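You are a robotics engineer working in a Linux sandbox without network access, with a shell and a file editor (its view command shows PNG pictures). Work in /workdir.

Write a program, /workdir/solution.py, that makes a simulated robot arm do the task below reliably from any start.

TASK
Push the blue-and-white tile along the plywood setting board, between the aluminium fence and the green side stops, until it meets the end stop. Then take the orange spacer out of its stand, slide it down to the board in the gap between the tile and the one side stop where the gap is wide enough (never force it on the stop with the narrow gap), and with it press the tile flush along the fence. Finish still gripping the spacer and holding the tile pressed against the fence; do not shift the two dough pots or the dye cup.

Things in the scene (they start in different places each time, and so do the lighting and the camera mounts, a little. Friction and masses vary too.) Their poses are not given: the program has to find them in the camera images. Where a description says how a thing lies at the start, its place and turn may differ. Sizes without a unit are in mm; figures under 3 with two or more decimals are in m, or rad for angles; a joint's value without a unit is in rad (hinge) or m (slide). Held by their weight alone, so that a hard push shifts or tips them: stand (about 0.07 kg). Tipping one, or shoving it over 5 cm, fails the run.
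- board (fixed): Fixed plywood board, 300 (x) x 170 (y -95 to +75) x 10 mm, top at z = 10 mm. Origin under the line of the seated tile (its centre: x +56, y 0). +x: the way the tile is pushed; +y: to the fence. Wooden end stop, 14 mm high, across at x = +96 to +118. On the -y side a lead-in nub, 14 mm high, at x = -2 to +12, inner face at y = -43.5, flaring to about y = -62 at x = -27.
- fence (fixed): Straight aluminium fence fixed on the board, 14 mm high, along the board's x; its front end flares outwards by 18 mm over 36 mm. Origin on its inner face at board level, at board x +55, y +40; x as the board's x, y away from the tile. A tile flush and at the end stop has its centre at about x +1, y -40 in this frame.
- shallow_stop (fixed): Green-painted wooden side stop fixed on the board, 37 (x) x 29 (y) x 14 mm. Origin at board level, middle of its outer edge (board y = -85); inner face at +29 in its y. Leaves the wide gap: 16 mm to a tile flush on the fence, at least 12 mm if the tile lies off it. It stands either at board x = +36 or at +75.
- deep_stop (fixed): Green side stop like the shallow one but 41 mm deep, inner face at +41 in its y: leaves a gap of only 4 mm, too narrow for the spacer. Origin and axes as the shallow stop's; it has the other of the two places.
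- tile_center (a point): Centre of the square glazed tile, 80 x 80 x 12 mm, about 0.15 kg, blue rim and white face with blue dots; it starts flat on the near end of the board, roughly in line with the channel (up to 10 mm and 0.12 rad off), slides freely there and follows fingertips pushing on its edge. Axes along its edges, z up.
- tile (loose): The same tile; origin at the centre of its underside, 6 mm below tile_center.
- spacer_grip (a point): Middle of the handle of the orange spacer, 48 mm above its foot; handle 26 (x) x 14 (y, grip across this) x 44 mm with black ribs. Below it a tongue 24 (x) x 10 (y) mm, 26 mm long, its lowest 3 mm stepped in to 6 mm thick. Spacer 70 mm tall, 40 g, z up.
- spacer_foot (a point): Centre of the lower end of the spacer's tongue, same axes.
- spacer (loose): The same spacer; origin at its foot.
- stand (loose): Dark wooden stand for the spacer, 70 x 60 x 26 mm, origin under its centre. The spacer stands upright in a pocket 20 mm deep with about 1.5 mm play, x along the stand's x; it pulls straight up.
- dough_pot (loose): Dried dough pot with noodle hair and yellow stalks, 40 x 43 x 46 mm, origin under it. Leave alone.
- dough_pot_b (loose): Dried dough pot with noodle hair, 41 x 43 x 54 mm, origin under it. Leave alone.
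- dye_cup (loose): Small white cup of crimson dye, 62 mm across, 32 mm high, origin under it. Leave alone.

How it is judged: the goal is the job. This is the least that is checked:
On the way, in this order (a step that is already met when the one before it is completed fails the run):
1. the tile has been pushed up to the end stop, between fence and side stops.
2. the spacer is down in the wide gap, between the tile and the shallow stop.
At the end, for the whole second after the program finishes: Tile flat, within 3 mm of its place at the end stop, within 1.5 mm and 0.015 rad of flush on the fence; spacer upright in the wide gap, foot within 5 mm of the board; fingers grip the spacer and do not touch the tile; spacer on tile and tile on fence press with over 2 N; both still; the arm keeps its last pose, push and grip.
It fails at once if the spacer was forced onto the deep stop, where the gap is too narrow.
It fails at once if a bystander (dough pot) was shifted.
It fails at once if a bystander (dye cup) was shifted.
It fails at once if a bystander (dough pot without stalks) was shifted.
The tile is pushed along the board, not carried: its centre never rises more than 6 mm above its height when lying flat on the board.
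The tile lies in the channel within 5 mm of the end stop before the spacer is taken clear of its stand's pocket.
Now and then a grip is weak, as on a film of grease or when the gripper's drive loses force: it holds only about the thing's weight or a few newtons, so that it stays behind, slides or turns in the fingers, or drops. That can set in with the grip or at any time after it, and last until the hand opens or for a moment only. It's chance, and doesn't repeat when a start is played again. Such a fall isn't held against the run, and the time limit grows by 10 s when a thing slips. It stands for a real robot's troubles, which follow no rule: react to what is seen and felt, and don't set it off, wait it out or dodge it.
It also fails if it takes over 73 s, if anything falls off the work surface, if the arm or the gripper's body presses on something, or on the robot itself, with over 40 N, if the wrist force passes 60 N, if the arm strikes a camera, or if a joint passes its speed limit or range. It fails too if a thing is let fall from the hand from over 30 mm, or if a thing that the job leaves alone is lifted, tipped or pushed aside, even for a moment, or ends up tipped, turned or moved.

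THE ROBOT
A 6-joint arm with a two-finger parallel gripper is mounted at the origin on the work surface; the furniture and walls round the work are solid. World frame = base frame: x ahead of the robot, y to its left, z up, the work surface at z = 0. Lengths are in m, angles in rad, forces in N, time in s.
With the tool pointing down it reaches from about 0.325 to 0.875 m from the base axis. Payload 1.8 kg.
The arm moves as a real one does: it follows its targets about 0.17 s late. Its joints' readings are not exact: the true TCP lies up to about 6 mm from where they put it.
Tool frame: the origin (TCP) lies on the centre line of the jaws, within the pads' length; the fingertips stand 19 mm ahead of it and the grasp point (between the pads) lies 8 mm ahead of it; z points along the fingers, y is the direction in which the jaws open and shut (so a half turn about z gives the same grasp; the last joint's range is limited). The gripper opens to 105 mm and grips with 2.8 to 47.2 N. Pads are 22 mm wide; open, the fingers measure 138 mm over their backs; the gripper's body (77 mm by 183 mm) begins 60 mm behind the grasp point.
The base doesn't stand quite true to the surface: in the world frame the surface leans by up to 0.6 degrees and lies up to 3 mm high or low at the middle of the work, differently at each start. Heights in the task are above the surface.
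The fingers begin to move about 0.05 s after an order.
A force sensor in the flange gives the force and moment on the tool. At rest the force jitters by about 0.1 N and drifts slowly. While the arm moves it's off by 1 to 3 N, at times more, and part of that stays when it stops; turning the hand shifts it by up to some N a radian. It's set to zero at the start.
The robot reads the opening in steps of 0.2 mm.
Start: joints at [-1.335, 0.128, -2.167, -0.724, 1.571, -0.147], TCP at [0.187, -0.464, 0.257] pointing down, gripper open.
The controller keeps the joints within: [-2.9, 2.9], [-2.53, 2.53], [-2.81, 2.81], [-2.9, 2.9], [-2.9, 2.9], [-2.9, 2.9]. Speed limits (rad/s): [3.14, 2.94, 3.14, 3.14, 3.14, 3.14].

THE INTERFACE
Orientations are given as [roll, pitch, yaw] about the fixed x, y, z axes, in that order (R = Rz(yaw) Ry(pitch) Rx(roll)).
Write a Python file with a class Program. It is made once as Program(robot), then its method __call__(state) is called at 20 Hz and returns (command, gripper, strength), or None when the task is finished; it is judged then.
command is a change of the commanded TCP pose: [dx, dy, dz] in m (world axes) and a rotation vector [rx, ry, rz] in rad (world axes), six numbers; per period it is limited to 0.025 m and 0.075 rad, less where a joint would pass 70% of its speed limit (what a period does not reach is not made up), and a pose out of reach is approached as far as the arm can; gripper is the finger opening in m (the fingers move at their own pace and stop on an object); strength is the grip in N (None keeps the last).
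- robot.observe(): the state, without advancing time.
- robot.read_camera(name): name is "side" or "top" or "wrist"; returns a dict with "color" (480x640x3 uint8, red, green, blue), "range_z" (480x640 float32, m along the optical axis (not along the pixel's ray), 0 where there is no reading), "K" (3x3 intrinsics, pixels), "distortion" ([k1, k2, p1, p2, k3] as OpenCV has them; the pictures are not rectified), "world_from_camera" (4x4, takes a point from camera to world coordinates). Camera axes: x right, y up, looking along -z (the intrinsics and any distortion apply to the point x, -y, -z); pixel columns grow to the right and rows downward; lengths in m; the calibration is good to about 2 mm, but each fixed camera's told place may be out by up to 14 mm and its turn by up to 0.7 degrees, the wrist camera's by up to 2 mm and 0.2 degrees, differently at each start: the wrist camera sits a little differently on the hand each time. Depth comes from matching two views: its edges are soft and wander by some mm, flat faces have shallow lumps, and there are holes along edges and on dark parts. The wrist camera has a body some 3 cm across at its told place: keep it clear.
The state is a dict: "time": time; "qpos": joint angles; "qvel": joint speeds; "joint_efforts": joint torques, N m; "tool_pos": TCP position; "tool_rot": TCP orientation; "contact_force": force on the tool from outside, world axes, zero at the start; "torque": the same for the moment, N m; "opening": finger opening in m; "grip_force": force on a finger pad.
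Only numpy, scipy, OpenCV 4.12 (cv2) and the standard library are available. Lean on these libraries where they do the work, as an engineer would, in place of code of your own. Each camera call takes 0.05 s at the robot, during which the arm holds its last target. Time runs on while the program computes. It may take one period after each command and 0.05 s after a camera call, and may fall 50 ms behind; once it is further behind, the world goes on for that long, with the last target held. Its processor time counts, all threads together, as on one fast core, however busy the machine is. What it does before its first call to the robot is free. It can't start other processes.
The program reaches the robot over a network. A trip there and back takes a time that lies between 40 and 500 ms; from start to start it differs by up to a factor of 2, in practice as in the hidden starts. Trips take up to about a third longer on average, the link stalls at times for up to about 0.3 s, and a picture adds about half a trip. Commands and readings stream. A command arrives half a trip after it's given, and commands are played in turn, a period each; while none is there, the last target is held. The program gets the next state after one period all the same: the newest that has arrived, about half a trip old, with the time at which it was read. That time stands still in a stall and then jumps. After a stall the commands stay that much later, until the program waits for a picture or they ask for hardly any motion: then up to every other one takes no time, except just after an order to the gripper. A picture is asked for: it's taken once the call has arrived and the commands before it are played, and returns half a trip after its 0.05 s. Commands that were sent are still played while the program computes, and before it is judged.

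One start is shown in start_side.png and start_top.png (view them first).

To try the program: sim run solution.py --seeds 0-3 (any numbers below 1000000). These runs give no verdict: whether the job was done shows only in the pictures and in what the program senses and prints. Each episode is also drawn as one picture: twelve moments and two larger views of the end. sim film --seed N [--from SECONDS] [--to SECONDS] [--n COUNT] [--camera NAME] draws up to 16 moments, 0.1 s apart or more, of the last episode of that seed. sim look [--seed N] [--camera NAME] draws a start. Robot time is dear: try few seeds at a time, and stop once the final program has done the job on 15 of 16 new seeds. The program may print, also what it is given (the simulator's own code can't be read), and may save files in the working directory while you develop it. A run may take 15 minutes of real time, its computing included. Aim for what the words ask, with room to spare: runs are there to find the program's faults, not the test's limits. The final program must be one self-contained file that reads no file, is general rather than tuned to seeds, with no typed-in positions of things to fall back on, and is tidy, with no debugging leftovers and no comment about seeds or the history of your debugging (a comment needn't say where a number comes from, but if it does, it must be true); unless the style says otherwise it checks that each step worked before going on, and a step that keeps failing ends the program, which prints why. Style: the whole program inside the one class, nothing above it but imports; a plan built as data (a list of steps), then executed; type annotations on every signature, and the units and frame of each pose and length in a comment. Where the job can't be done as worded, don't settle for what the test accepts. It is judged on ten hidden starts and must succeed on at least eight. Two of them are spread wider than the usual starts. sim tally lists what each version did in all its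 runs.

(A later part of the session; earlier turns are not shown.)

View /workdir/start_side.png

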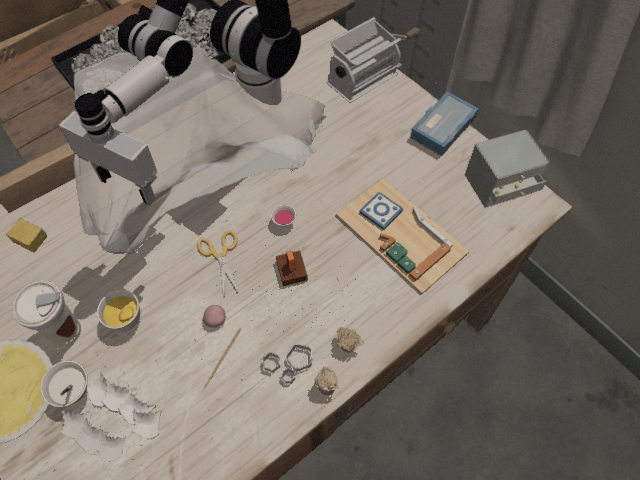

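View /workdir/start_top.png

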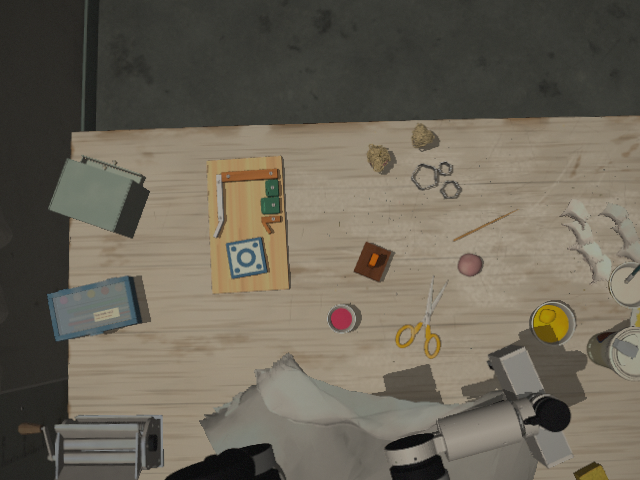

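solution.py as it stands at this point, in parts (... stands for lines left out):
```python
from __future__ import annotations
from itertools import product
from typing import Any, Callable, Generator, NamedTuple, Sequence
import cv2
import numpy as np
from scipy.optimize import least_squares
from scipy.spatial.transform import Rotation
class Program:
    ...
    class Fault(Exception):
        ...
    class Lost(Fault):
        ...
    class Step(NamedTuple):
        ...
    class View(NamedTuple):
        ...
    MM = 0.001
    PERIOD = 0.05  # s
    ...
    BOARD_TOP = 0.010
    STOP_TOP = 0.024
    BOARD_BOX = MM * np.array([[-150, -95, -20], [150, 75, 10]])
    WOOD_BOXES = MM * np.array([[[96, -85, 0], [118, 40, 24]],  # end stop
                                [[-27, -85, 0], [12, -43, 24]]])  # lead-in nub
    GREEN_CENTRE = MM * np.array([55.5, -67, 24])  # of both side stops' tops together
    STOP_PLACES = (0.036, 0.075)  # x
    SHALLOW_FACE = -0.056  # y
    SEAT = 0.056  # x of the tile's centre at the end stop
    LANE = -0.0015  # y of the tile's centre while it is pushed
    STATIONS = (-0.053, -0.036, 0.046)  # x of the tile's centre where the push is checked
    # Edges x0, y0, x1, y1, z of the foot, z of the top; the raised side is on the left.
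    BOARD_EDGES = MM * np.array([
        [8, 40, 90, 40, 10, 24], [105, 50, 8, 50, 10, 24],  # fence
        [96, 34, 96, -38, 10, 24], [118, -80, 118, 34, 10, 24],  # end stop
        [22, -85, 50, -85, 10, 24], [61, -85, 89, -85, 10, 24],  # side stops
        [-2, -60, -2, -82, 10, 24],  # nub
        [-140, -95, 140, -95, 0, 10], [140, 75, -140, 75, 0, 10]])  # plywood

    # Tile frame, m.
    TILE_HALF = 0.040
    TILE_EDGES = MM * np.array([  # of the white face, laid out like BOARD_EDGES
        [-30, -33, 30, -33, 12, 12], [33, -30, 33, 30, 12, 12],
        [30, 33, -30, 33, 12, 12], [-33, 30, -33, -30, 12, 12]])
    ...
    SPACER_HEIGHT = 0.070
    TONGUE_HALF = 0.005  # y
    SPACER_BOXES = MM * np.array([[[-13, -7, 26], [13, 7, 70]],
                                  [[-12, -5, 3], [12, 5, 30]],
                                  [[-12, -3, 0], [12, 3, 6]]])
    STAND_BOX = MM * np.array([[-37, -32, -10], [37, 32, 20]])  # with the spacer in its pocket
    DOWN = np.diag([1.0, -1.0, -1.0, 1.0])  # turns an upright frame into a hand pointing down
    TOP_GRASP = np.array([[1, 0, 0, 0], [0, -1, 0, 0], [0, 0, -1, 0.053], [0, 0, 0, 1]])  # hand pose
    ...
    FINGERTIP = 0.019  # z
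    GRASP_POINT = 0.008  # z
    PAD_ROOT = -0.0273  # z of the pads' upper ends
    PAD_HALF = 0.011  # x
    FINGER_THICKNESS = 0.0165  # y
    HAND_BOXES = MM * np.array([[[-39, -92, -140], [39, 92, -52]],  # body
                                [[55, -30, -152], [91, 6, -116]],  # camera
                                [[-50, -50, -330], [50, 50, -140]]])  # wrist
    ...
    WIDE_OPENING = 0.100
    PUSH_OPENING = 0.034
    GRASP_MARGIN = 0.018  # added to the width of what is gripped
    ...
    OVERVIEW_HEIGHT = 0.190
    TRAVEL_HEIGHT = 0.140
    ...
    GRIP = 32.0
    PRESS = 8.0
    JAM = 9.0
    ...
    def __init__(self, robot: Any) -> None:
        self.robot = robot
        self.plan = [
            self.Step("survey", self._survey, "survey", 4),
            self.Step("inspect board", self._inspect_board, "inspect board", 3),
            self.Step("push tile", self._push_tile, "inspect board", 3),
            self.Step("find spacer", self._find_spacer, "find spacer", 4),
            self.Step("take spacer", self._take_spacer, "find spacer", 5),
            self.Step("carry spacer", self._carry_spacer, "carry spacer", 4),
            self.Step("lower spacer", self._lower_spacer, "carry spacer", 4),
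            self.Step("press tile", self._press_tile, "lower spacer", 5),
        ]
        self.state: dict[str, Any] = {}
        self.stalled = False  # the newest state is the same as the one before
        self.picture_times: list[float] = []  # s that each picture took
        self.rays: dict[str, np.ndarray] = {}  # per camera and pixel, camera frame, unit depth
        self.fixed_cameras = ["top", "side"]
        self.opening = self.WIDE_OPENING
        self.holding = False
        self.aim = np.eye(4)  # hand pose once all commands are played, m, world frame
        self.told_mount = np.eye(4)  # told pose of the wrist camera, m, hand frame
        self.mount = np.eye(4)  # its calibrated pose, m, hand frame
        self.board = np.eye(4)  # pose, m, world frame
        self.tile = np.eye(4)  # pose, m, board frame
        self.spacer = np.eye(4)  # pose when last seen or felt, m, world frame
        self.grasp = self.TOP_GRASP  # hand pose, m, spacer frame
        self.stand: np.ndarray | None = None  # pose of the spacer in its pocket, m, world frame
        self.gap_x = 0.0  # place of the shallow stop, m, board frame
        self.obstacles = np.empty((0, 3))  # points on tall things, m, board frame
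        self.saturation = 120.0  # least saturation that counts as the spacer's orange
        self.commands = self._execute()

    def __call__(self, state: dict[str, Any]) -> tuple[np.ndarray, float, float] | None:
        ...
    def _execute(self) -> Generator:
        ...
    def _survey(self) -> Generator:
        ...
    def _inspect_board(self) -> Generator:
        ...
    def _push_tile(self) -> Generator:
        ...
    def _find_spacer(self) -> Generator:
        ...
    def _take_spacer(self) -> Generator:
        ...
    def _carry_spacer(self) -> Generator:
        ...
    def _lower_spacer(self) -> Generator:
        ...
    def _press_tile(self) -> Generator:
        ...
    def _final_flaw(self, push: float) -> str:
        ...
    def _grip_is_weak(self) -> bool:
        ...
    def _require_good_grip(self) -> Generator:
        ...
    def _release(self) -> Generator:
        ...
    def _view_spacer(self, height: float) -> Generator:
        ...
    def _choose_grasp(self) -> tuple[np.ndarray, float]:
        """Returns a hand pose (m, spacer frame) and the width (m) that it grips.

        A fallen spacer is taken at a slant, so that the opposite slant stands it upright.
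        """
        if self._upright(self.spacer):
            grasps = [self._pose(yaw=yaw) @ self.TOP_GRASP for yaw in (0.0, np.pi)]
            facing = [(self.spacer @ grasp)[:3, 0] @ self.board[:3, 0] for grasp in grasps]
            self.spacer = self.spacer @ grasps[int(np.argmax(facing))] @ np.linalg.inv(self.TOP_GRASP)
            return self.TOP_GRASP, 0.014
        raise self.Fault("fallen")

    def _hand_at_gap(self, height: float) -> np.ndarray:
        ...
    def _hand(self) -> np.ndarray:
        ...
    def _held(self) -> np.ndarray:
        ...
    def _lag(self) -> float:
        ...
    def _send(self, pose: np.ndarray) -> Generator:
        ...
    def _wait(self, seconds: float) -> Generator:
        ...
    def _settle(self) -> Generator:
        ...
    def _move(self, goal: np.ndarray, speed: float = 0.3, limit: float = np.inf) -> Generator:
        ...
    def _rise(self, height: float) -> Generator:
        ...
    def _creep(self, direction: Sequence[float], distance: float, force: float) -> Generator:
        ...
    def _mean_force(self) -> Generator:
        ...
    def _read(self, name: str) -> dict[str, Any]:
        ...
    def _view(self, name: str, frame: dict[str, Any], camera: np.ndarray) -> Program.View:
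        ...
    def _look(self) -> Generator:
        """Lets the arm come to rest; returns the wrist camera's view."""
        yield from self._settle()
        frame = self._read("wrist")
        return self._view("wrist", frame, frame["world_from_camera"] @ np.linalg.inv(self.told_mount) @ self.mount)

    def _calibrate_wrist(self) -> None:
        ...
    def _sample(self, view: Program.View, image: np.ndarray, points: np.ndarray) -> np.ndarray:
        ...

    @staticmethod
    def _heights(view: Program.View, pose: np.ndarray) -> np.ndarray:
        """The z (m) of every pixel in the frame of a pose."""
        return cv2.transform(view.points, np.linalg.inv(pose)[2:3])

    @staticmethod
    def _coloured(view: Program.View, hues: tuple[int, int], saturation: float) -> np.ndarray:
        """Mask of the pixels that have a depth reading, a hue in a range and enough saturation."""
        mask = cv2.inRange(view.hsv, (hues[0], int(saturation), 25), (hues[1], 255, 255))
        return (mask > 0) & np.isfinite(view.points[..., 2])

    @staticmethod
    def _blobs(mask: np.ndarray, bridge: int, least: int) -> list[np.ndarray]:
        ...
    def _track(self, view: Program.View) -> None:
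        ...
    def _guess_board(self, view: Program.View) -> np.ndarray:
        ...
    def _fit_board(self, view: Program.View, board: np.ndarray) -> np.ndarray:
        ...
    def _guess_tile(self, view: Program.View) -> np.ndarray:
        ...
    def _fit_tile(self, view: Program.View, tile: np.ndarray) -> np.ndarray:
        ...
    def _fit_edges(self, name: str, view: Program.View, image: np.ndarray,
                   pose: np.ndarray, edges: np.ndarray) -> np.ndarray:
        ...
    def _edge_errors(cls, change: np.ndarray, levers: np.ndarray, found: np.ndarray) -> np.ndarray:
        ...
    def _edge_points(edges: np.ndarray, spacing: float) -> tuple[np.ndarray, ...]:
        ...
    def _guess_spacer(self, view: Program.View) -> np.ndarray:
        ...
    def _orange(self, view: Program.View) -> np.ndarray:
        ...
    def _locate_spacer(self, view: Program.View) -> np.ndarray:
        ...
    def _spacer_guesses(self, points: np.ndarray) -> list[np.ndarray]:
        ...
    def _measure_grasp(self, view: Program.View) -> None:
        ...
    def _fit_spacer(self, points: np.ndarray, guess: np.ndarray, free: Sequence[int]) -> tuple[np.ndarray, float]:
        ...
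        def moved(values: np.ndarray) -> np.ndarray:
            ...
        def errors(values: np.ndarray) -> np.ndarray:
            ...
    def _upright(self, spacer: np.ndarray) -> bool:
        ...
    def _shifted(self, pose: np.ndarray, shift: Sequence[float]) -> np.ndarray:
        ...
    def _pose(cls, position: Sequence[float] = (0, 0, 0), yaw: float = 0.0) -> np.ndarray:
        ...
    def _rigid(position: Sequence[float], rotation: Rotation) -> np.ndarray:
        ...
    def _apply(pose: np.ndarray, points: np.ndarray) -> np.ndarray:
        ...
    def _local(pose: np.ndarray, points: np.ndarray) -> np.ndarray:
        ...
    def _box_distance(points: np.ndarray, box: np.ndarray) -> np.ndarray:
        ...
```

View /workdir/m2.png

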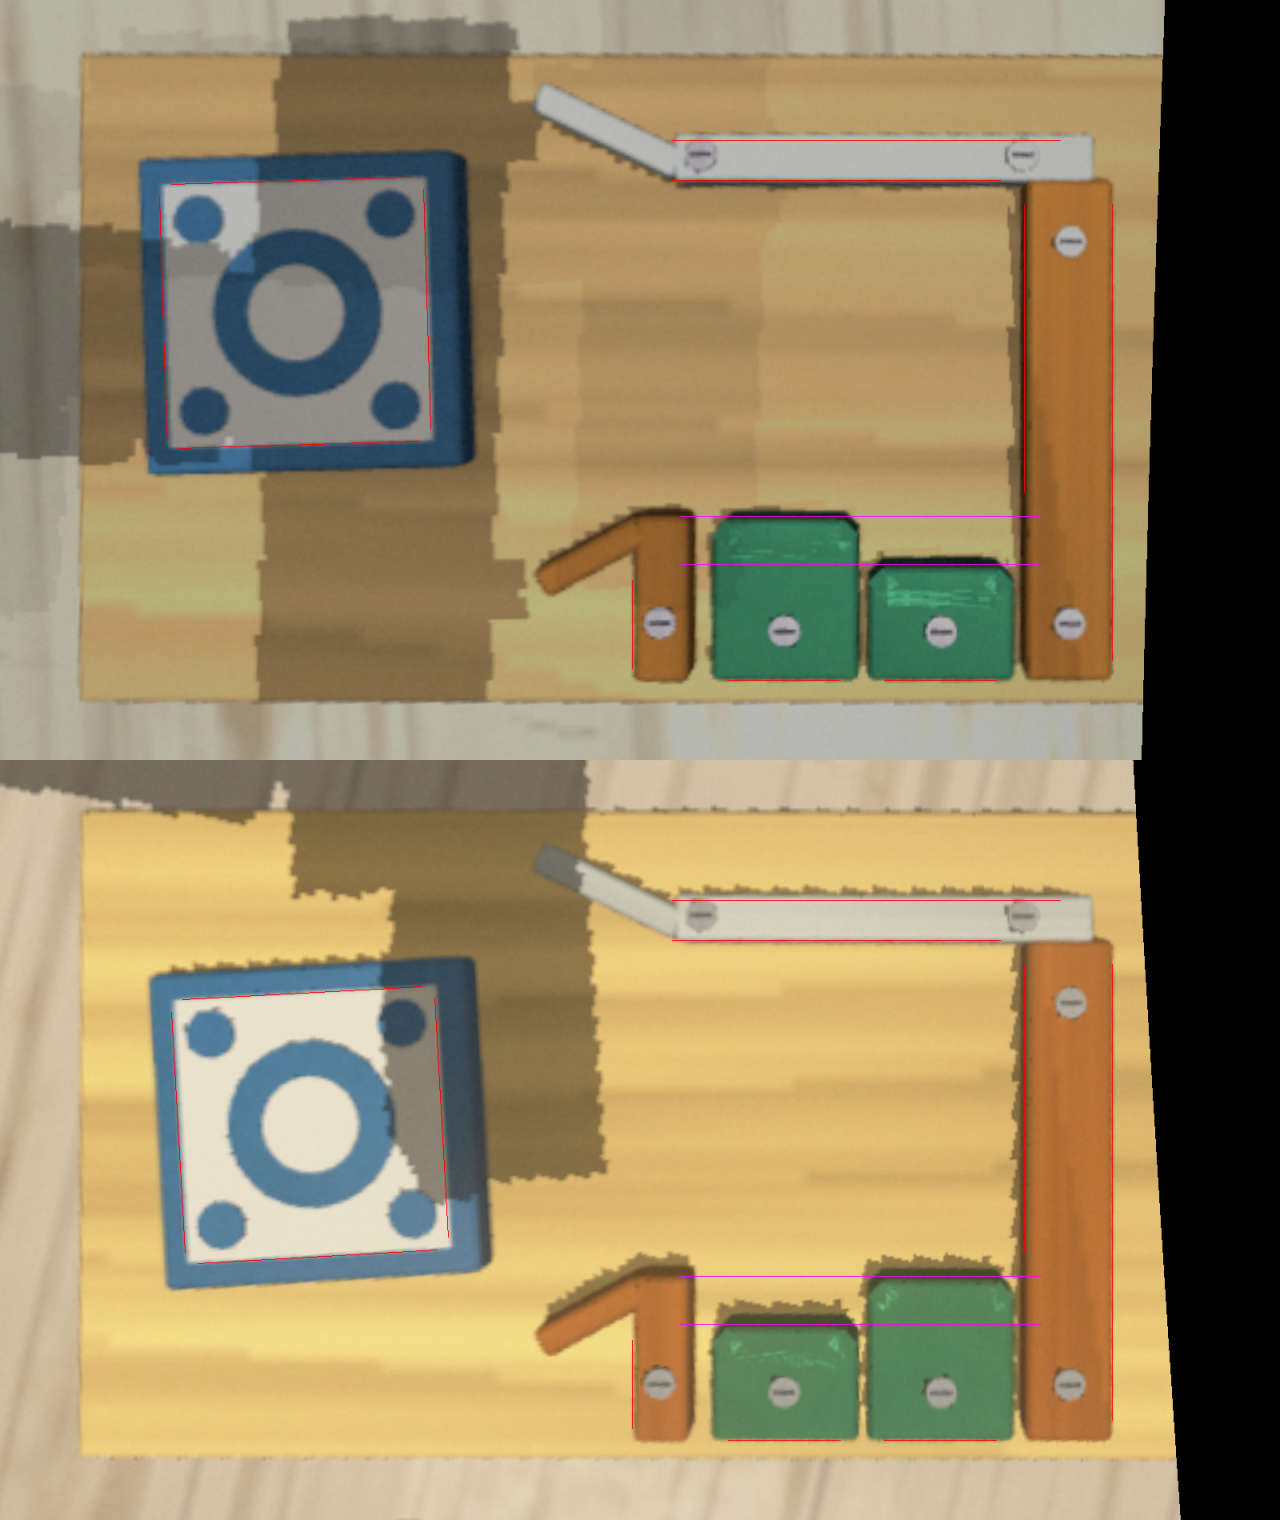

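```bash
cd /workdir; python3 - <<'E'
s=open('solution.py').read()
s=s.replace("[8, 40, 90, 40, 10, 24], [105, 50, 8, 50, 10, 24]","[14, 40, 90, 40, 10, 24], [108, 51.5, 14, 51.5, 10, 24]")
a=s.index("        if self._upright(self.spacer):\n            grasps"); b=s.index('        raise self.Fault("fallen")')
s=s[:a]+"""        if self._upright(self.spacer):
            local = np.linalg.inv(self.board) @ self.spacer
            yaw = np.arctan(local[1, 0] / local[0, 0])
            top = self._apply(local, np.array([0, 0, self.SPACER_HEIGHT]))
            self.spacer = self.board @ self._pose(top - (0, 0, self.SPACER_HEIGHT), yaw)
            return self.TOP_GRASP, 0.014
"""+s[b:]
open('solution.py','w').write(s)
E
cat > dev/wrap.py <<'E'

import pickle, traceback
Base=Program
def _s(T): return np.round(np.r_[T[:3,3]*1000,Rotation.from_matrix(T[:3,:3]).as_euler('xyz')*1000],1).tolist()
class Program(Base):
    VERBOSE=True
    def __init__(s,r):
        super().__init__(r); s.log=[]; s.pics=[]; s.stepname=''; s.done=False
        def wrap(st):
            def act():
                s.stepname=st.name
                yield from st.action()
                if s.VERBOSE or st.name in('inspect board','press tile'): print('%.1f ok %s tile'%(s.state['time'],st.name),[_s(s.tile)[i] for i in (0,1,5)],'spacer',_s(np.linalg.inv(s.board)@s.spacer),'gap',s.gap_x)
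            return st._replace(action=act)
        s.plan=[wrap(st) for st in s.plan]
    def _read(s,n):
        f=super()._read(n); s.pics.append(dict(f,name=n,state=s.state,step=s.stepname,ctx={k:getattr(s,k) for k in ('board','tile','spacer','grasp','stand','gap_x','saturation','mount','told_mount','obstacles','holding')})); return f
    def _measure_grasp(s,v):
        super()._measure_grasp(v)
        if s.VERBOSE: print('  %.1f grasp'%s.state['time'],_s(np.linalg.inv(s.TOP_GRASP)@s.grasp),'in board',_s(np.linalg.inv(s.board)@s.spacer),'open %.1f grip %.1f'%(s.state['opening']*1e3,s.state['grip_force']))
    def _fit_tile(s,v,t):
        r=super()._fit_tile(v,t)
        if s.VERBOSE: print('  %.1f tile'%s.state['time'],[_s(r)[i] for i in (0,1,5)],'board',_s(s.board))
        return r
    def _final_flaw(s,p): print('  push %.1f grip %.1f'%(p,s.state['grip_force'])); return super()._final_flaw(p)
    def inject(s,out): return out
    def __call__(s,st):
        try: out=super().__call__(st)
        except Exception: print(traceback.format_exc()); out=None
        s.log.append((st,s.aim.copy(),s.stepname,s.board))
        if out is None:
            h=int(s.pics[1]['color'].sum()%100000); print('id',h)
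            pickle.dump((s.pics,s.log),open('data/r_%d.pkl'%h,'wb')); return None
        return s.inject(out)
E
cat solution.py dev/wrap.py > dev/logged.py; sim run dev/logged.py --seeds 0-1
```

```text
seed 0: ran (42.89 s, 0.11 s of it while the program computed)
  peaks (forces smoothed over 0.04 s; joint_speed as a share of its limit): {'wrist_N': 9.99, 'joint_speed': 0.4}
  printed:
    0.4 ok survey tile [0.0, 0.0, 0.0] spacer [118.8, -435.3, 6.0, 0.0, 0.0, 0.0] gap 0.0
      3.4 tile [-80.4, -4.3, -114.0] board [511.8, 83.5, 2.0, 8.8, 7.8, -236.2]
    3.4 ok inspect board tile [-80.4, -4.3, -114.0] spacer [121.7, -436.3, 12.4, -2.9, -3.0, -20.0] gap 0.075
      7.6 tile [-53.7, -2.9, 10.7] board [512.0, 81.6, 2.2, 8.1, 8.0, -245.6]
      8.9 tile [-35.3, -1.7, -0.7] board [512.0, 81.9, 2.2, 8.2, 7.8, -242.9]
      12.3 tile [47.5, -2.2, -4.9] board [511.6, 82.5, 2.2, 8.3, 7.7, -236.8]
      16.6 tile [55.1, -2.4, -2.6] board [512.4, 82.7, 2.1, 8.7, 7.8, -235.7]
    16.6 ok push tile tile [55.1, -2.4, -2.6] spacer [120.8, -435.8, 12.2, -2.9, -3.0, -20.4] gap 0.075
    19.6 ok find spacer tile [55.1, -2.4, -2.6] spacer [114.4, -430.3, 7.3, 44.2, 15.3, 155.6] gap 0.075
      24.4 grasp [0.6, 0.0, -0.4, 0.0, -3.4, 0.0] in board [115.2, -433.0, 16.3, 0.2, -2.8, 156.3] open 13.9 grip 32.0
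    24.4 ok take spacer tile [55.1, -2.4, -2.6] spacer [115.2, -433.0, 16.3, 0.2, -2.8, 156.3] gap 0.075
    26.7 ok carry spacer tile [55.1, -2.4, -2.6] spacer [115.2, -433.0, 16.3, 0.2, -2.8, 156.3] gap 0.075
      27.6 tile [56.1, -1.6, -8.3] board [511.2, 82.2, 2.4, 9.3, 7.9, -231.1]
      27.6 grasp [0.6, 0.0, -0.4, 0.0, -3.6, -0.0] in board [76.2, -49.2, 42.5, -0.6, -1.2, -5.7] open 13.9 grip 32.0
      28.7 tile [56.1, -1.6, -8.3] board [511.1, 82.1, 2.4, 9.3, 7.7, -230.3]
      28.7 grasp [0.7, 0.0, -0.4, 0.0, -1.3, -0.0] in board [76.3, -47.9, 34.3, 0.2, 1.2, 0.0] open 13.9 grip 32.0
    33.4 ok lower spacer tile [56.1, -1.6, -8.3] spacer [76.3, -47.9, 34.3, 0.2, 1.2, 0.0] gap 0.075
      34.1 grasp [0.6, 0.0, -0.4, 0.0, -2.0, -0.0] in board [74.6, -49.7, 9.8, -0.2, -1.8, -0.7] open 13.9 grip 32.0
      41.3 tile [55.9, 0.3, -1.8] board [511.1, 82.1, 2.4, 9.4, 7.7, -231.4]
      41.3 grasp [0.7, 0.0, -0.4, 0.0, -3.5, -0.0] in board [74.2, -45.1, 9.8, -3.1, -1.6, -0.4] open 13.9 grip 32.0
      push 7.9 grip 32.0
    41.5 ok press tile tile [55.9, 0.3, -1.8] spacer [74.2, -45.1, 9.8, -3.1, -1.6, -0.4] gap 0.075
    Done: the spacer holds the tile against the fence.
    id 62028
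seed 1: ran (36.9 s, 0.06 s of it while the program computed)
  peaks (forces smoothed over 0.04 s; joint_speed as a share of its limit): {'wrist_N': 8.39, 'joint_speed': 0.38}
  printed:
    0.3 ok survey tile [0.0, 0.0, 0.0] spacer [-110.8, -312.8, 6.0, 0.0, 0.0, -0.0] gap 0.0
      3.4 tile [-82.7, -6.2, 58.7] board [550.2, 116.3, -3.8, 4.9, 13.9, 230.1]
    3.4 ok inspect board tile [-82.7, -6.2, 58.7] spacer [-121.6, -294.9, 7.0, 5.9, -5.0, -18.5] gap 0.036
      7.7 tile [-53.5, 0.6, 9.6] board [551.0, 115.5, -3.5, 4.8, 13.9, 222.0]
      8.9 tile [-35.1, -1.7, -5.6] board [550.5, 116.3, -3.5, 4.9, 13.7, 229.1]
      12.2 tile [46.7, -1.2, -4.5] board [550.4, 115.7, -3.6, 4.2, 13.1, 235.0]
      16.1 tile [55.0, -1.3, 1.8] board [551.1, 116.4, -3.7, 4.8, 13.9, 229.0]
    16.1 ok push tile tile [55.0, -1.3, 1.8] spacer [-122.2, -294.8, 6.8, 6.0, -5.0, -17.4] gap 0.036
    18.5 ok find spacer tile [55.0, -1.3, 1.8] spacer [-116.0, -310.5, 6.4, 11.9, -4.0, 399.7] gap 0.036
      22.6 grasp [-0.2, -0.0, -0.2, -0.0, -2.3, 0.0] in board [-115.8, -311.5, 15.8, -0.1, -2.4, 399.4] open 13.9 grip 32.0
    22.6 ok take spacer tile [55.0, -1.3, 1.8] spacer [-115.8, -311.5, 15.8, -0.1, -2.4, 399.4] gap 0.036
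    24.6 ok carry spacer tile [55.0, -1.3, 1.8] spacer [-115.8, -311.5, 15.8, -0.1, -2.4, 399.4] gap 0.036
      25.3 tile [56.2, -0.9, -2.5] board [550.2, 115.5, -3.6, 5.3, 13.9, 234.4]
      25.3 grasp [-0.3, -0.0, -0.2, -0.0, 0.5, 0.0] in board [36.8, -48.3, 42.2, -0.5, 3.2, -5.5] open 13.9 grip 32.0
      26.4 tile [56.2, -0.7, -2.3] board [550.2, 115.4, -3.6, 5.3, 13.9, 234.1]
      26.4 grasp [-0.3, -0.0, -0.2, 0.0, -1.8, 0.0] in board [36.5, -47.5, 33.5, 0.1, -1.9, 1.4] open 13.9 grip 32.0
    30.8 ok lower spacer tile [56.2, -0.7, -2.3] spacer [36.5, -47.5, 33.5, 0.1, -1.9, 1.4] gap 0.036
      31.3 grasp [-0.3, -0.0, -0.2, 0.0, 0.5, 0.0] in board [35.8, -49.0, 10.2, -0.5, 1.1, -0.7] open 13.9 grip 32.0
      35.3 tile [56.1, 0.0, -2.7] board [550.2, 115.6, -3.6, 5.2, 14.0, 233.2]
      35.3 grasp [-0.2, -0.0, -0.3, 0.0, -2.1, 0.0] in board [36.3, -45.1, 11.6, -1.3, -1.1, -0.8] open 13.9 grip 32.0
      push 6.4 grip 32.0
    35.5 ok press tile tile [56.1, 0.0, -2.7] spacer [36.3, -45.1, 11.6, -1.3, -1.1, -0.8] gap 0.036
    Done: the spacer holds the tile against the fence.
    id 91583
seed 0 drawn, picture: /workdir/pics/film_6_0.png
seed 1 drawn, picture: /workdir/pics/film_6_1.png
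2 run
```

View /workdir/pics/film_6_0.png

```bash
cd /workdir; cat > dev/lg.py <<'E'
import sys,pickle,numpy as np
np.set_printoptions(suppress=True,linewidth=200,precision=1)
pics,log=pickle.load(open(f'data/r_{sys.argv[1]}.pkl','rb'))
a,b,k=float(sys.argv[2]),float(sys.argv[3]),int(sys.argv[4])
for st,aim,n,B in log[::k]:
    if a<=st['time']<=b: print('%.2f'%st['time'],n[:5],(aim[:3,3]-B[:3,3])@B[:3,:3]*1e3,(st['tool_pos']-B[:3,3])@B[:3,:3]*1e3,st['contact_force']@B[:3,:3],'%.1f %.1f'%(st['opening']*1e3,st['grip_force']))
E
cat > dev/pv.py <<'E'
import sys,pickle,numpy as np,cv2
pics,log=pickle.load(open(f'data/r_{sys.argv[1]}.pkl','rb'))
ims=[]
for i,f in list(enumerate(pics))[int(sys.argv[2]):][:12]:
    im=f['color'][...,::-1].copy();cv2.putText(im,'%d %.1f %s'%(i,f['state']['time'],f['step']),(5,470),0,.8,(0,255,255),2);ims.append(cv2.resize(im,(480,360),interpolation=cv2.INTER_AREA))
while len(ims)%3: ims.append(ims[0]*0)
cv2.imwrite('m.png',np.vstack([np.hstack(ims[i:i+3]) for i in range(0,len(ims),3)]))
E
python3 dev/lg.py 62028 12.3 16 3; python3 dev/lg.py 62028 28.5 42 3; python3 dev/pv.py 62028 3
```

View /workdir/m.png

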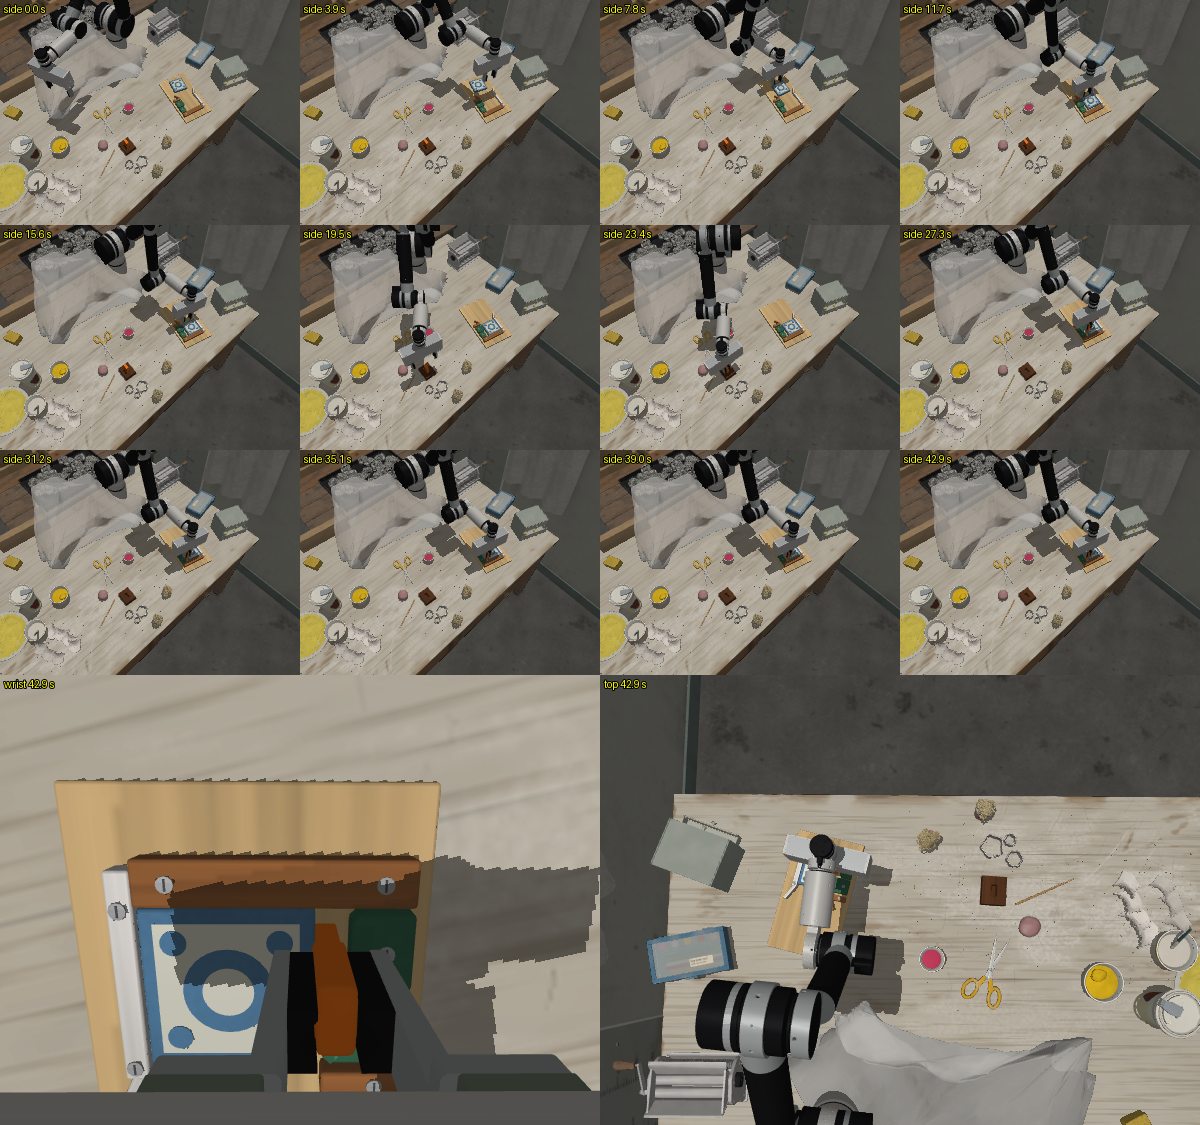

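```text
12.37 push  [-3.5  0.5 33.1] [-4.4  0.5 33.1] [-5.8 -3.3  0. ] 34.0 0.0
12.52 push  [-0.5  0.5 33.1] [-4.4  0.5 33. ] [-5.9 -3.3 -0.3] 34.0 0.0
12.68 push  [ 2.   0.5 33.1] [-3.5  0.7 32.9] [-6.7 -3.6 -0.2] 34.0 0.2
12.82 push  [ 2.2  0.5 33.1] [-0.9  0.6 32.9] [-6.6 -3.4 -0.6] 34.0 0.2
12.97 push  [ 2.2  0.5 33.1] [ 1.6  0.4 33. ] [-6.4 -3.5 -0.2] 34.0 0.2
13.11 push  [ 2.2  0.5 33.1] [ 2.   0.4 33. ] [-6.5 -3.4 -0.2] 34.0 0.2
13.28 push  [ 2.1  0.4 33. ] [ 2.1  0.4 33. ] [-6.5 -3.6 -0.3] 34.0 0.2
13.42 push  [ 2.2  0.4 33. ] [ 2.1  0.6 33. ] [-6.8 -3.6  0.2] 34.0 0.2
13.57 push  [ 2.5  0.4 33. ] [ 2.1  0.6 33. ] [-6.6 -3.8 -0. ] 34.0 0.2
13.72 push  [ 2.8  0.4 33. ] [ 2.1  0.6 33. ] [-6.9 -3.6  0.2] 34.0 0.2
13.88 push  [ 3.1  0.4 33. ] [ 2.3  0.6 33. ] [-7.3 -3.5  0.9] 34.0 0.3
14.03 push  [ 3.4  0.4 33. ] [ 2.9  0.7 33.1] [-6.9 -3.6 -0.1] 34.0 0.1
14.17 push  [ 3.7  0.4 33. ] [ 3.1  0.8 33.1] [-7.1 -3.2  0. ] 34.0 0.2
14.32 push  [ 4.   0.4 33. ] [ 3.4  0.9 33.2] [-6.8 -3.3 -0.3] 34.0 0.2
14.47 push  [ 4.3  0.4 33. ] [ 3.7  1.  33.2] [-6.8 -3.6 -0.1] 34.0 0.2
14.62 push  [ 4.6  0.4 33. ] [ 3.9  1.  32.9] [-7.1 -3.8  0.4] 34.0 0.3
14.78 push  [ 4.9  0.4 33. ] [ 4.1  0.7 32.6] [-6.6 -3.2  0.2] 34.0 0.2
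14.93 push  [ 5.2  0.4 33. ] [ 4.3  0.3 32.6] [-8.8 -3.1  1.8] 34.0 1.3
15.07 push  [ 1.3  0.4 33. ] [ 4.4  0.4 32.5] [-11.9  -4.    4.5] 34.0 2.8
15.22 push  [-0.8  0.4 34.4] [ 4.4  0.4 32.5] [-12.9  -4.2   5.4] 34.0 3.2
15.38 push  [-0.8  0.4 50.6] [ 4.3  0.4 32.5] [-9.2 -3.1  3.7] 34.0 1.6
15.53 push  [-0.8  0.4 72.2] [ 1.  -0.5 32.3] [-6.7 -3.8 -1.4] 34.0 0.0
15.68 push  [-0.8  0.4 83. ] [ 0.2 -0.6 47. ] [-5.3 -3.4 -0.5] 34.0 0.0
15.81 push  [-0.8  0.4 83. ] [ 1.8  0.  67.5] [-6.2 -3.7  0.4] 34.0 0.0
15.97 push  [-0.8  0.4 83. ] [ 2.3  0.3 82.4] [-6.  -3.   0.2] 34.0 0.0
28.82 lower [ 75.7 -48.9  87.3] [ 75.7 -48.1  86.8] [-6.7 -3.2 -0.3] 13.9 32.0
28.98 lower [ 75.7 -48.9  86.6] [ 75.2 -48.2  86.6] [-6.1 -2.8 -0.1] 13.9 32.0
29.12 lower [ 75.7 -48.9  85.2] [ 74.2 -48.3  86.3] [-6.  -3.3 -0.1] 13.9 32.0
29.27 lower [ 75.7 -48.9  83.2] [ 74.4 -48.3  86.6] [-6.1 -3.6 -0.3] 13.9 32.0
29.43 lower [ 75.7 -48.9  80.8] [ 75.  -48.2  87.2] [-6.3 -3.3 -0.1] 13.9 32.0
29.57 lower [ 75.7 -48.9  78.2] [ 74.8 -48.3  84.5] [-6.8 -3.5 -0.4] 13.9 32.0
29.73 lower [ 75.7 -48.9  75.5] [ 74.5 -48.4  81. ] [-6.2 -3.1 -0.2] 13.9 32.0
29.87 lower [ 75.7 -48.9  72.9] [ 74.5 -48.4  78.4] [-6.5 -3.3 -0.1] 13.9 32.0
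30.02 lower [ 75.7 -48.9  70.5] [ 74.6 -48.4  75.7] [-6.3 -3.3 -0.3] 13.9 32.0
30.15 lower [ 75.7 -48.9  68.6] [ 73.8 -48.5  72.8] [-6.5 -3.6  0.2] 13.9 32.0
30.15 lower [ 75.7 -48.9  67.1] [ 73.8 -48.5  72.8] [-6.5 -3.6  0.2] 13.9 32.0
30.48 lower [ 75.7 -48.9  66.4] [ 73.8 -48.9  69.1] [-6.3 -3.3 -0.4] 13.9 32.0
30.62 lower [ 75.7 -48.9  66.4] [ 74.2 -49.6  68.4] [-6.4 -3.8 -0.2] 13.9 32.0
30.77 lower [ 75.7 -48.9  66.4] [ 74.  -49.7  66.7] [-6.2 -3.  -0.1] 13.9 32.0
30.92 lower [ 75.7 -48.9  66.4] [ 73.9 -49.7  65.8] [-6.3 -3.5  0.1] 13.9 32.0
31.07 lower [ 74.  -49.8  65.7] [ 74.  -49.8  65.7] [-6.2 -3.4  0.3] 13.9 32.0
31.23 lower [ 74.  -49.8  65.7] [ 74.  -49.8  65.7] [-6.3 -3.4  0.4] 13.9 32.0
31.37 lower [ 74.  -49.8  65.4] [ 74.  -49.8  65.8] [-6.3 -3.4  0.2] 13.9 32.0
31.52 lower [ 74.  -49.8  65.1] [ 74.  -49.8  65.7] [-6.2 -3.5 -0.1] 13.9 32.0
31.68 lower [ 74.  -49.8  64.8] [ 74.  -49.8  65.7] [-6.4 -3.4  0.1] 13.9 32.0
31.82 lower [ 74.  -49.8  64.5] [ 74.  -49.8  65.2] [-6.  -3.3  0.4] 13.9 32.0
31.82 lower [ 74.  -49.8  64.5] [ 74.  -49.8  65.2] [-6.  -3.3  0.4] 13.9 32.0
32.12 lower [ 74.  -49.8  64.2] [ 74.  -49.8  64.6] [-6.2 -3.2  0.4] 13.9 32.0
32.27 lower [ 74.  -49.8  63.9] [ 74.  -49.8  64.5] [-6.5 -3.5  0.3] 13.9 32.0
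32.42 lower [ 74.  -49.8  63.6] [ 74.  -49.8  64.3] [-5.9 -3.3  0.2] 13.9 32.0
32.58 lower [ 74.  -49.8  63.3] [ 73.9 -49.9  63.9] [-6.1 -3.4  0.1] 13.9 32.0
32.73 lower [ 74.  -49.8  63. ] [ 74.3 -49.8  63.9] [-6.  -3.3  0.6] 13.9 32.0
32.88 lower [ 74.  -49.8  62.7] [ 74.6 -49.7  63.7] [-6.5 -3.6 -0.2] 13.9 32.0
33.02 lower [ 74.  -49.8  62.4] [ 74.8 -49.7  63.7] [-6.8 -3.5  0.1] 13.9 32.0
33.17 lower [ 74.  -49.8  62.1] [ 74.8 -49.7  63.3] [-6.1 -3.4  0.2] 13.9 32.0
33.33 lower [ 74.  -49.8  62.7] [ 74.9 -49.7  63.2] [-7.1 -3.4  2.9] 13.9 32.0
33.48 press [ 74.  -49.8  63.5] [ 75.1 -49.7  63.2] [-8.3 -3.6  6. ] 13.9 32.0
33.62 press [ 74.  -49.8  63.5] [ 75.1 -49.7  63.2] [-9.3 -3.2  7. ] 13.9 32.0
33.77 press [ 74.  -49.8  63.5] [ 75.1 -49.7  63.2] [-8.7 -3.5  7.1] 13.9 32.0
34.14 press [ 75.1 -49.7  63.2] [ 75.1 -49.7  63.2] [-8.8 -3.9  7.1] 13.9 32.0
34.30 press [ 75.1 -49.7  63.2] [ 75.1 -49.7  63.1] [-8.8 -3.7  6.9] 13.9 32.0
34.45 press [ 75.1 -49.7  63.2] [ 75.1 -49.7  63.2] [-9.1 -3.8  7. ] 13.9 32.0
34.60 press [ 75.1 -49.4  63.2] [ 75.1 -49.7  63.2] [-9.  -3.6  7. ] 13.9 32.0
34.75 press [ 75.1 -49.1  63.2] [ 75.1 -49.7  63.2] [-8.8 -3.5  6.9] 13.9 32.0
34.90 press [ 75.1 -48.8  63.2] [ 75.1 -49.7  63.2] [-9.1 -4.1  7. ] 13.9 32.0
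35.05 press [ 75.1 -48.5  63.2] [ 75.1 -49.7  63.2] [-8.9 -3.7  6.9] 13.9 32.0
35.20 press [ 75.1 -48.2  63.2] [ 75.1 -49.7  63.2] [-8.9 -3.5  6.7] 13.9 32.0
35.34 press [ 75.1 -47.9  63.2] [ 75.1 -49.7  63.2] [-8.3 -3.6  6.7] 13.9 32.0
35.50 press [ 75.1 -47.6  63.2] [ 75.1 -49.7  63.2] [-8.1 -3.6  6.6] 13.9 32.0
35.65 press [ 75.1 -47.3  63.2] [ 75.1 -49.7  63.2] [-8.  -3.7  6.2] 13.9 32.0
35.80 press [ 75.1 -47.   63.2] [ 75.5 -49.7  63.3] [-6.4 -3.5 -0.1] 13.9 32.0
35.94 press [ 75.1 -46.7  63.2] [ 75.6 -49.1  63.5] [-6.4 -3.7  0.2] 13.9 32.0
36.10 press [ 75.1 -46.4  63.2] [ 75.1 -47.5  63.2] [-6.1 -4.6  3.5] 13.9 32.0
36.24 press [ 75.1 -46.1  63.2] [ 75.  -46.9  63.1] [-5.8 -5.7  5.5] 13.9 32.0
36.40 press [ 75.1 -45.8  63.2] [ 74.9 -46.5  63.1] [-5.6 -5.7  5.7] 13.9 32.0
36.54 press [ 75.1 -45.5  63.2] [ 74.9 -46.2  63.2] [-6.2 -5.7  5.4] 13.9 32.0
36.70 press [ 75.1 -45.2  63.2] [ 74.9 -45.9  63.2] [-6.  -5.8  5.8] 13.9 32.0
36.85 press [ 75.1 -44.9  63.2] [ 74.8 -45.6  63.2] [-6.2 -5.7  5.6] 13.9 32.0
36.99 press [ 75.1 -44.6  63.2] [ 74.8 -45.3  63.2] [-5.9 -5.9  5.4] 13.9 32.0
37.15 press [ 75.1 -44.4  63.2] [ 74.8 -45.3  63.1] [-6.2 -7.7  6. ] 13.9 32.0
37.30 press [ 75.1 -44.4  63.2] [ 74.8 -45.2  63.2] [-6.3 -9.   6.3] 13.9 32.0
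37.45 press [ 75.1 -44.4  63.2] [ 74.8 -45.1  63.2] [-6.8 -9.2  6.2] 13.9 32.0
37.59 press [ 75.1 -44.4  63.2] [ 74.8 -45.1  63.2] [-6.5 -9.5  6.8] 13.9 32.0
37.74 press [ 75.1 -44.4  63.2] [ 74.8 -45.1  63.2] [-7.  -9.5  6.7] 13.9 32.0
37.89 press [ 75.1 -44.2  63.2] [ 74.8 -45.1  63.1] [-6.5 -9.2  6.7] 13.9 32.0
38.05 press [ 75.1 -44.2  63.2] [ 74.8 -45.1  63.1] [-6.8 -9.8  6.6] 13.9 32.0
38.20 press [ 75.1 -44.2  63.2] [ 74.8 -45.1  63.2] [-6.6 -9.5  6.9] 13.9 32.0
38.35 press [ 75.1 -44.2  63.2] [ 74.8 -45.1  63.1] [-6.7 -9.3  6.7] 13.9 32.0
38.50 press [ 75.1 -43.9  63.2] [ 74.8 -45.2  63.1] [-6.5 -9.4  6.7] 13.9 32.0
38.65 press [ 75.1 -43.9  63.2] [ 74.8 -45.1  63.1] [-6.6 -9.2  6.4] 13.9 32.0
38.80 press [ 75.1 -43.9  63.2] [ 74.8 -45.1  63.2] [-6.7 -9.2  6.6] 13.9 32.0
38.94 press [ 75.1 -43.9  63.2] [ 74.8 -45.1  63.1] [-6.5 -9.   6.2] 13.9 32.0
39.09 press [ 75.1 -43.9  63.2] [ 74.8 -45.1  63.1] [-6.8 -9.1  6.5] 13.9 32.0
39.24 press [ 75.1 -43.7  63.2] [ 74.8 -45.1  63.2] [-6.5 -9.3  6.8] 13.9 32.0
39.38 press [ 75.1 -43.7  63.2] [ 74.8 -45.1  63.2] [-6.5 -9.4  6.4] 13.9 32.0
39.55 press [ 75.1 -43.7  63.2] [ 74.8 -45.1  63.2] [-6.7 -9.4  6.3] 13.9 32.0
39.70 press [ 75.1 -43.7  63.2] [ 74.8 -45.1  63.1] [-6.8 -9.5  6.6] 13.9 32.0
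39.83 press [ 75.1 -43.7  63.2] [ 74.8 -45.2  63.2] [-6.5 -9.1  6.4] 13.9 32.0
40.00 press [ 75.1 -43.4  63.2] [ 74.8 -45.1  63.2] [-6.7 -9.2  6.6] 13.9 32.0
40.15 press [ 75.1 -43.4  63.2] [ 74.8 -45.1  63.1] [ -6.5 -10.3   6.1] 13.9 32.0
40.30 press [ 75.1 -43.4  63.2] [ 74.7 -45.   63.1] [ -5.6 -11.7   6.1] 13.9 32.0
40.45 press [ 75.1 -43.4  63.2] [ 74.7 -45.   63.2] [ -5.7 -11.7   6. ] 13.9 32.0
40.60 press [ 75.1 -43.4  63.2] [ 74.7 -45.   63.1] [ -5.5 -11.4   6.2] 13.9 32.0
40.74 press [ 75.1 -43.4  63.2] [ 74.7 -45.   63.1] [ -5.4 -11.8   6.1] 13.9 32.0
40.90 press [ 75.1 -43.4  63.2] [ 74.7 -45.   63.1] [ -5.1 -11.8   6.2] 13.9 32.0
41.04 press [ 75.1 -43.4  63.2] [ 74.7 -45.   63.2] [ -5.7 -11.3   6.3] 13.9 32.0
41.40 press [ 74.8 -44.9  63.2] [ 74.8 -44.9  63.1] [ -5.4 -12.    6.3] 13.9 32.0
```

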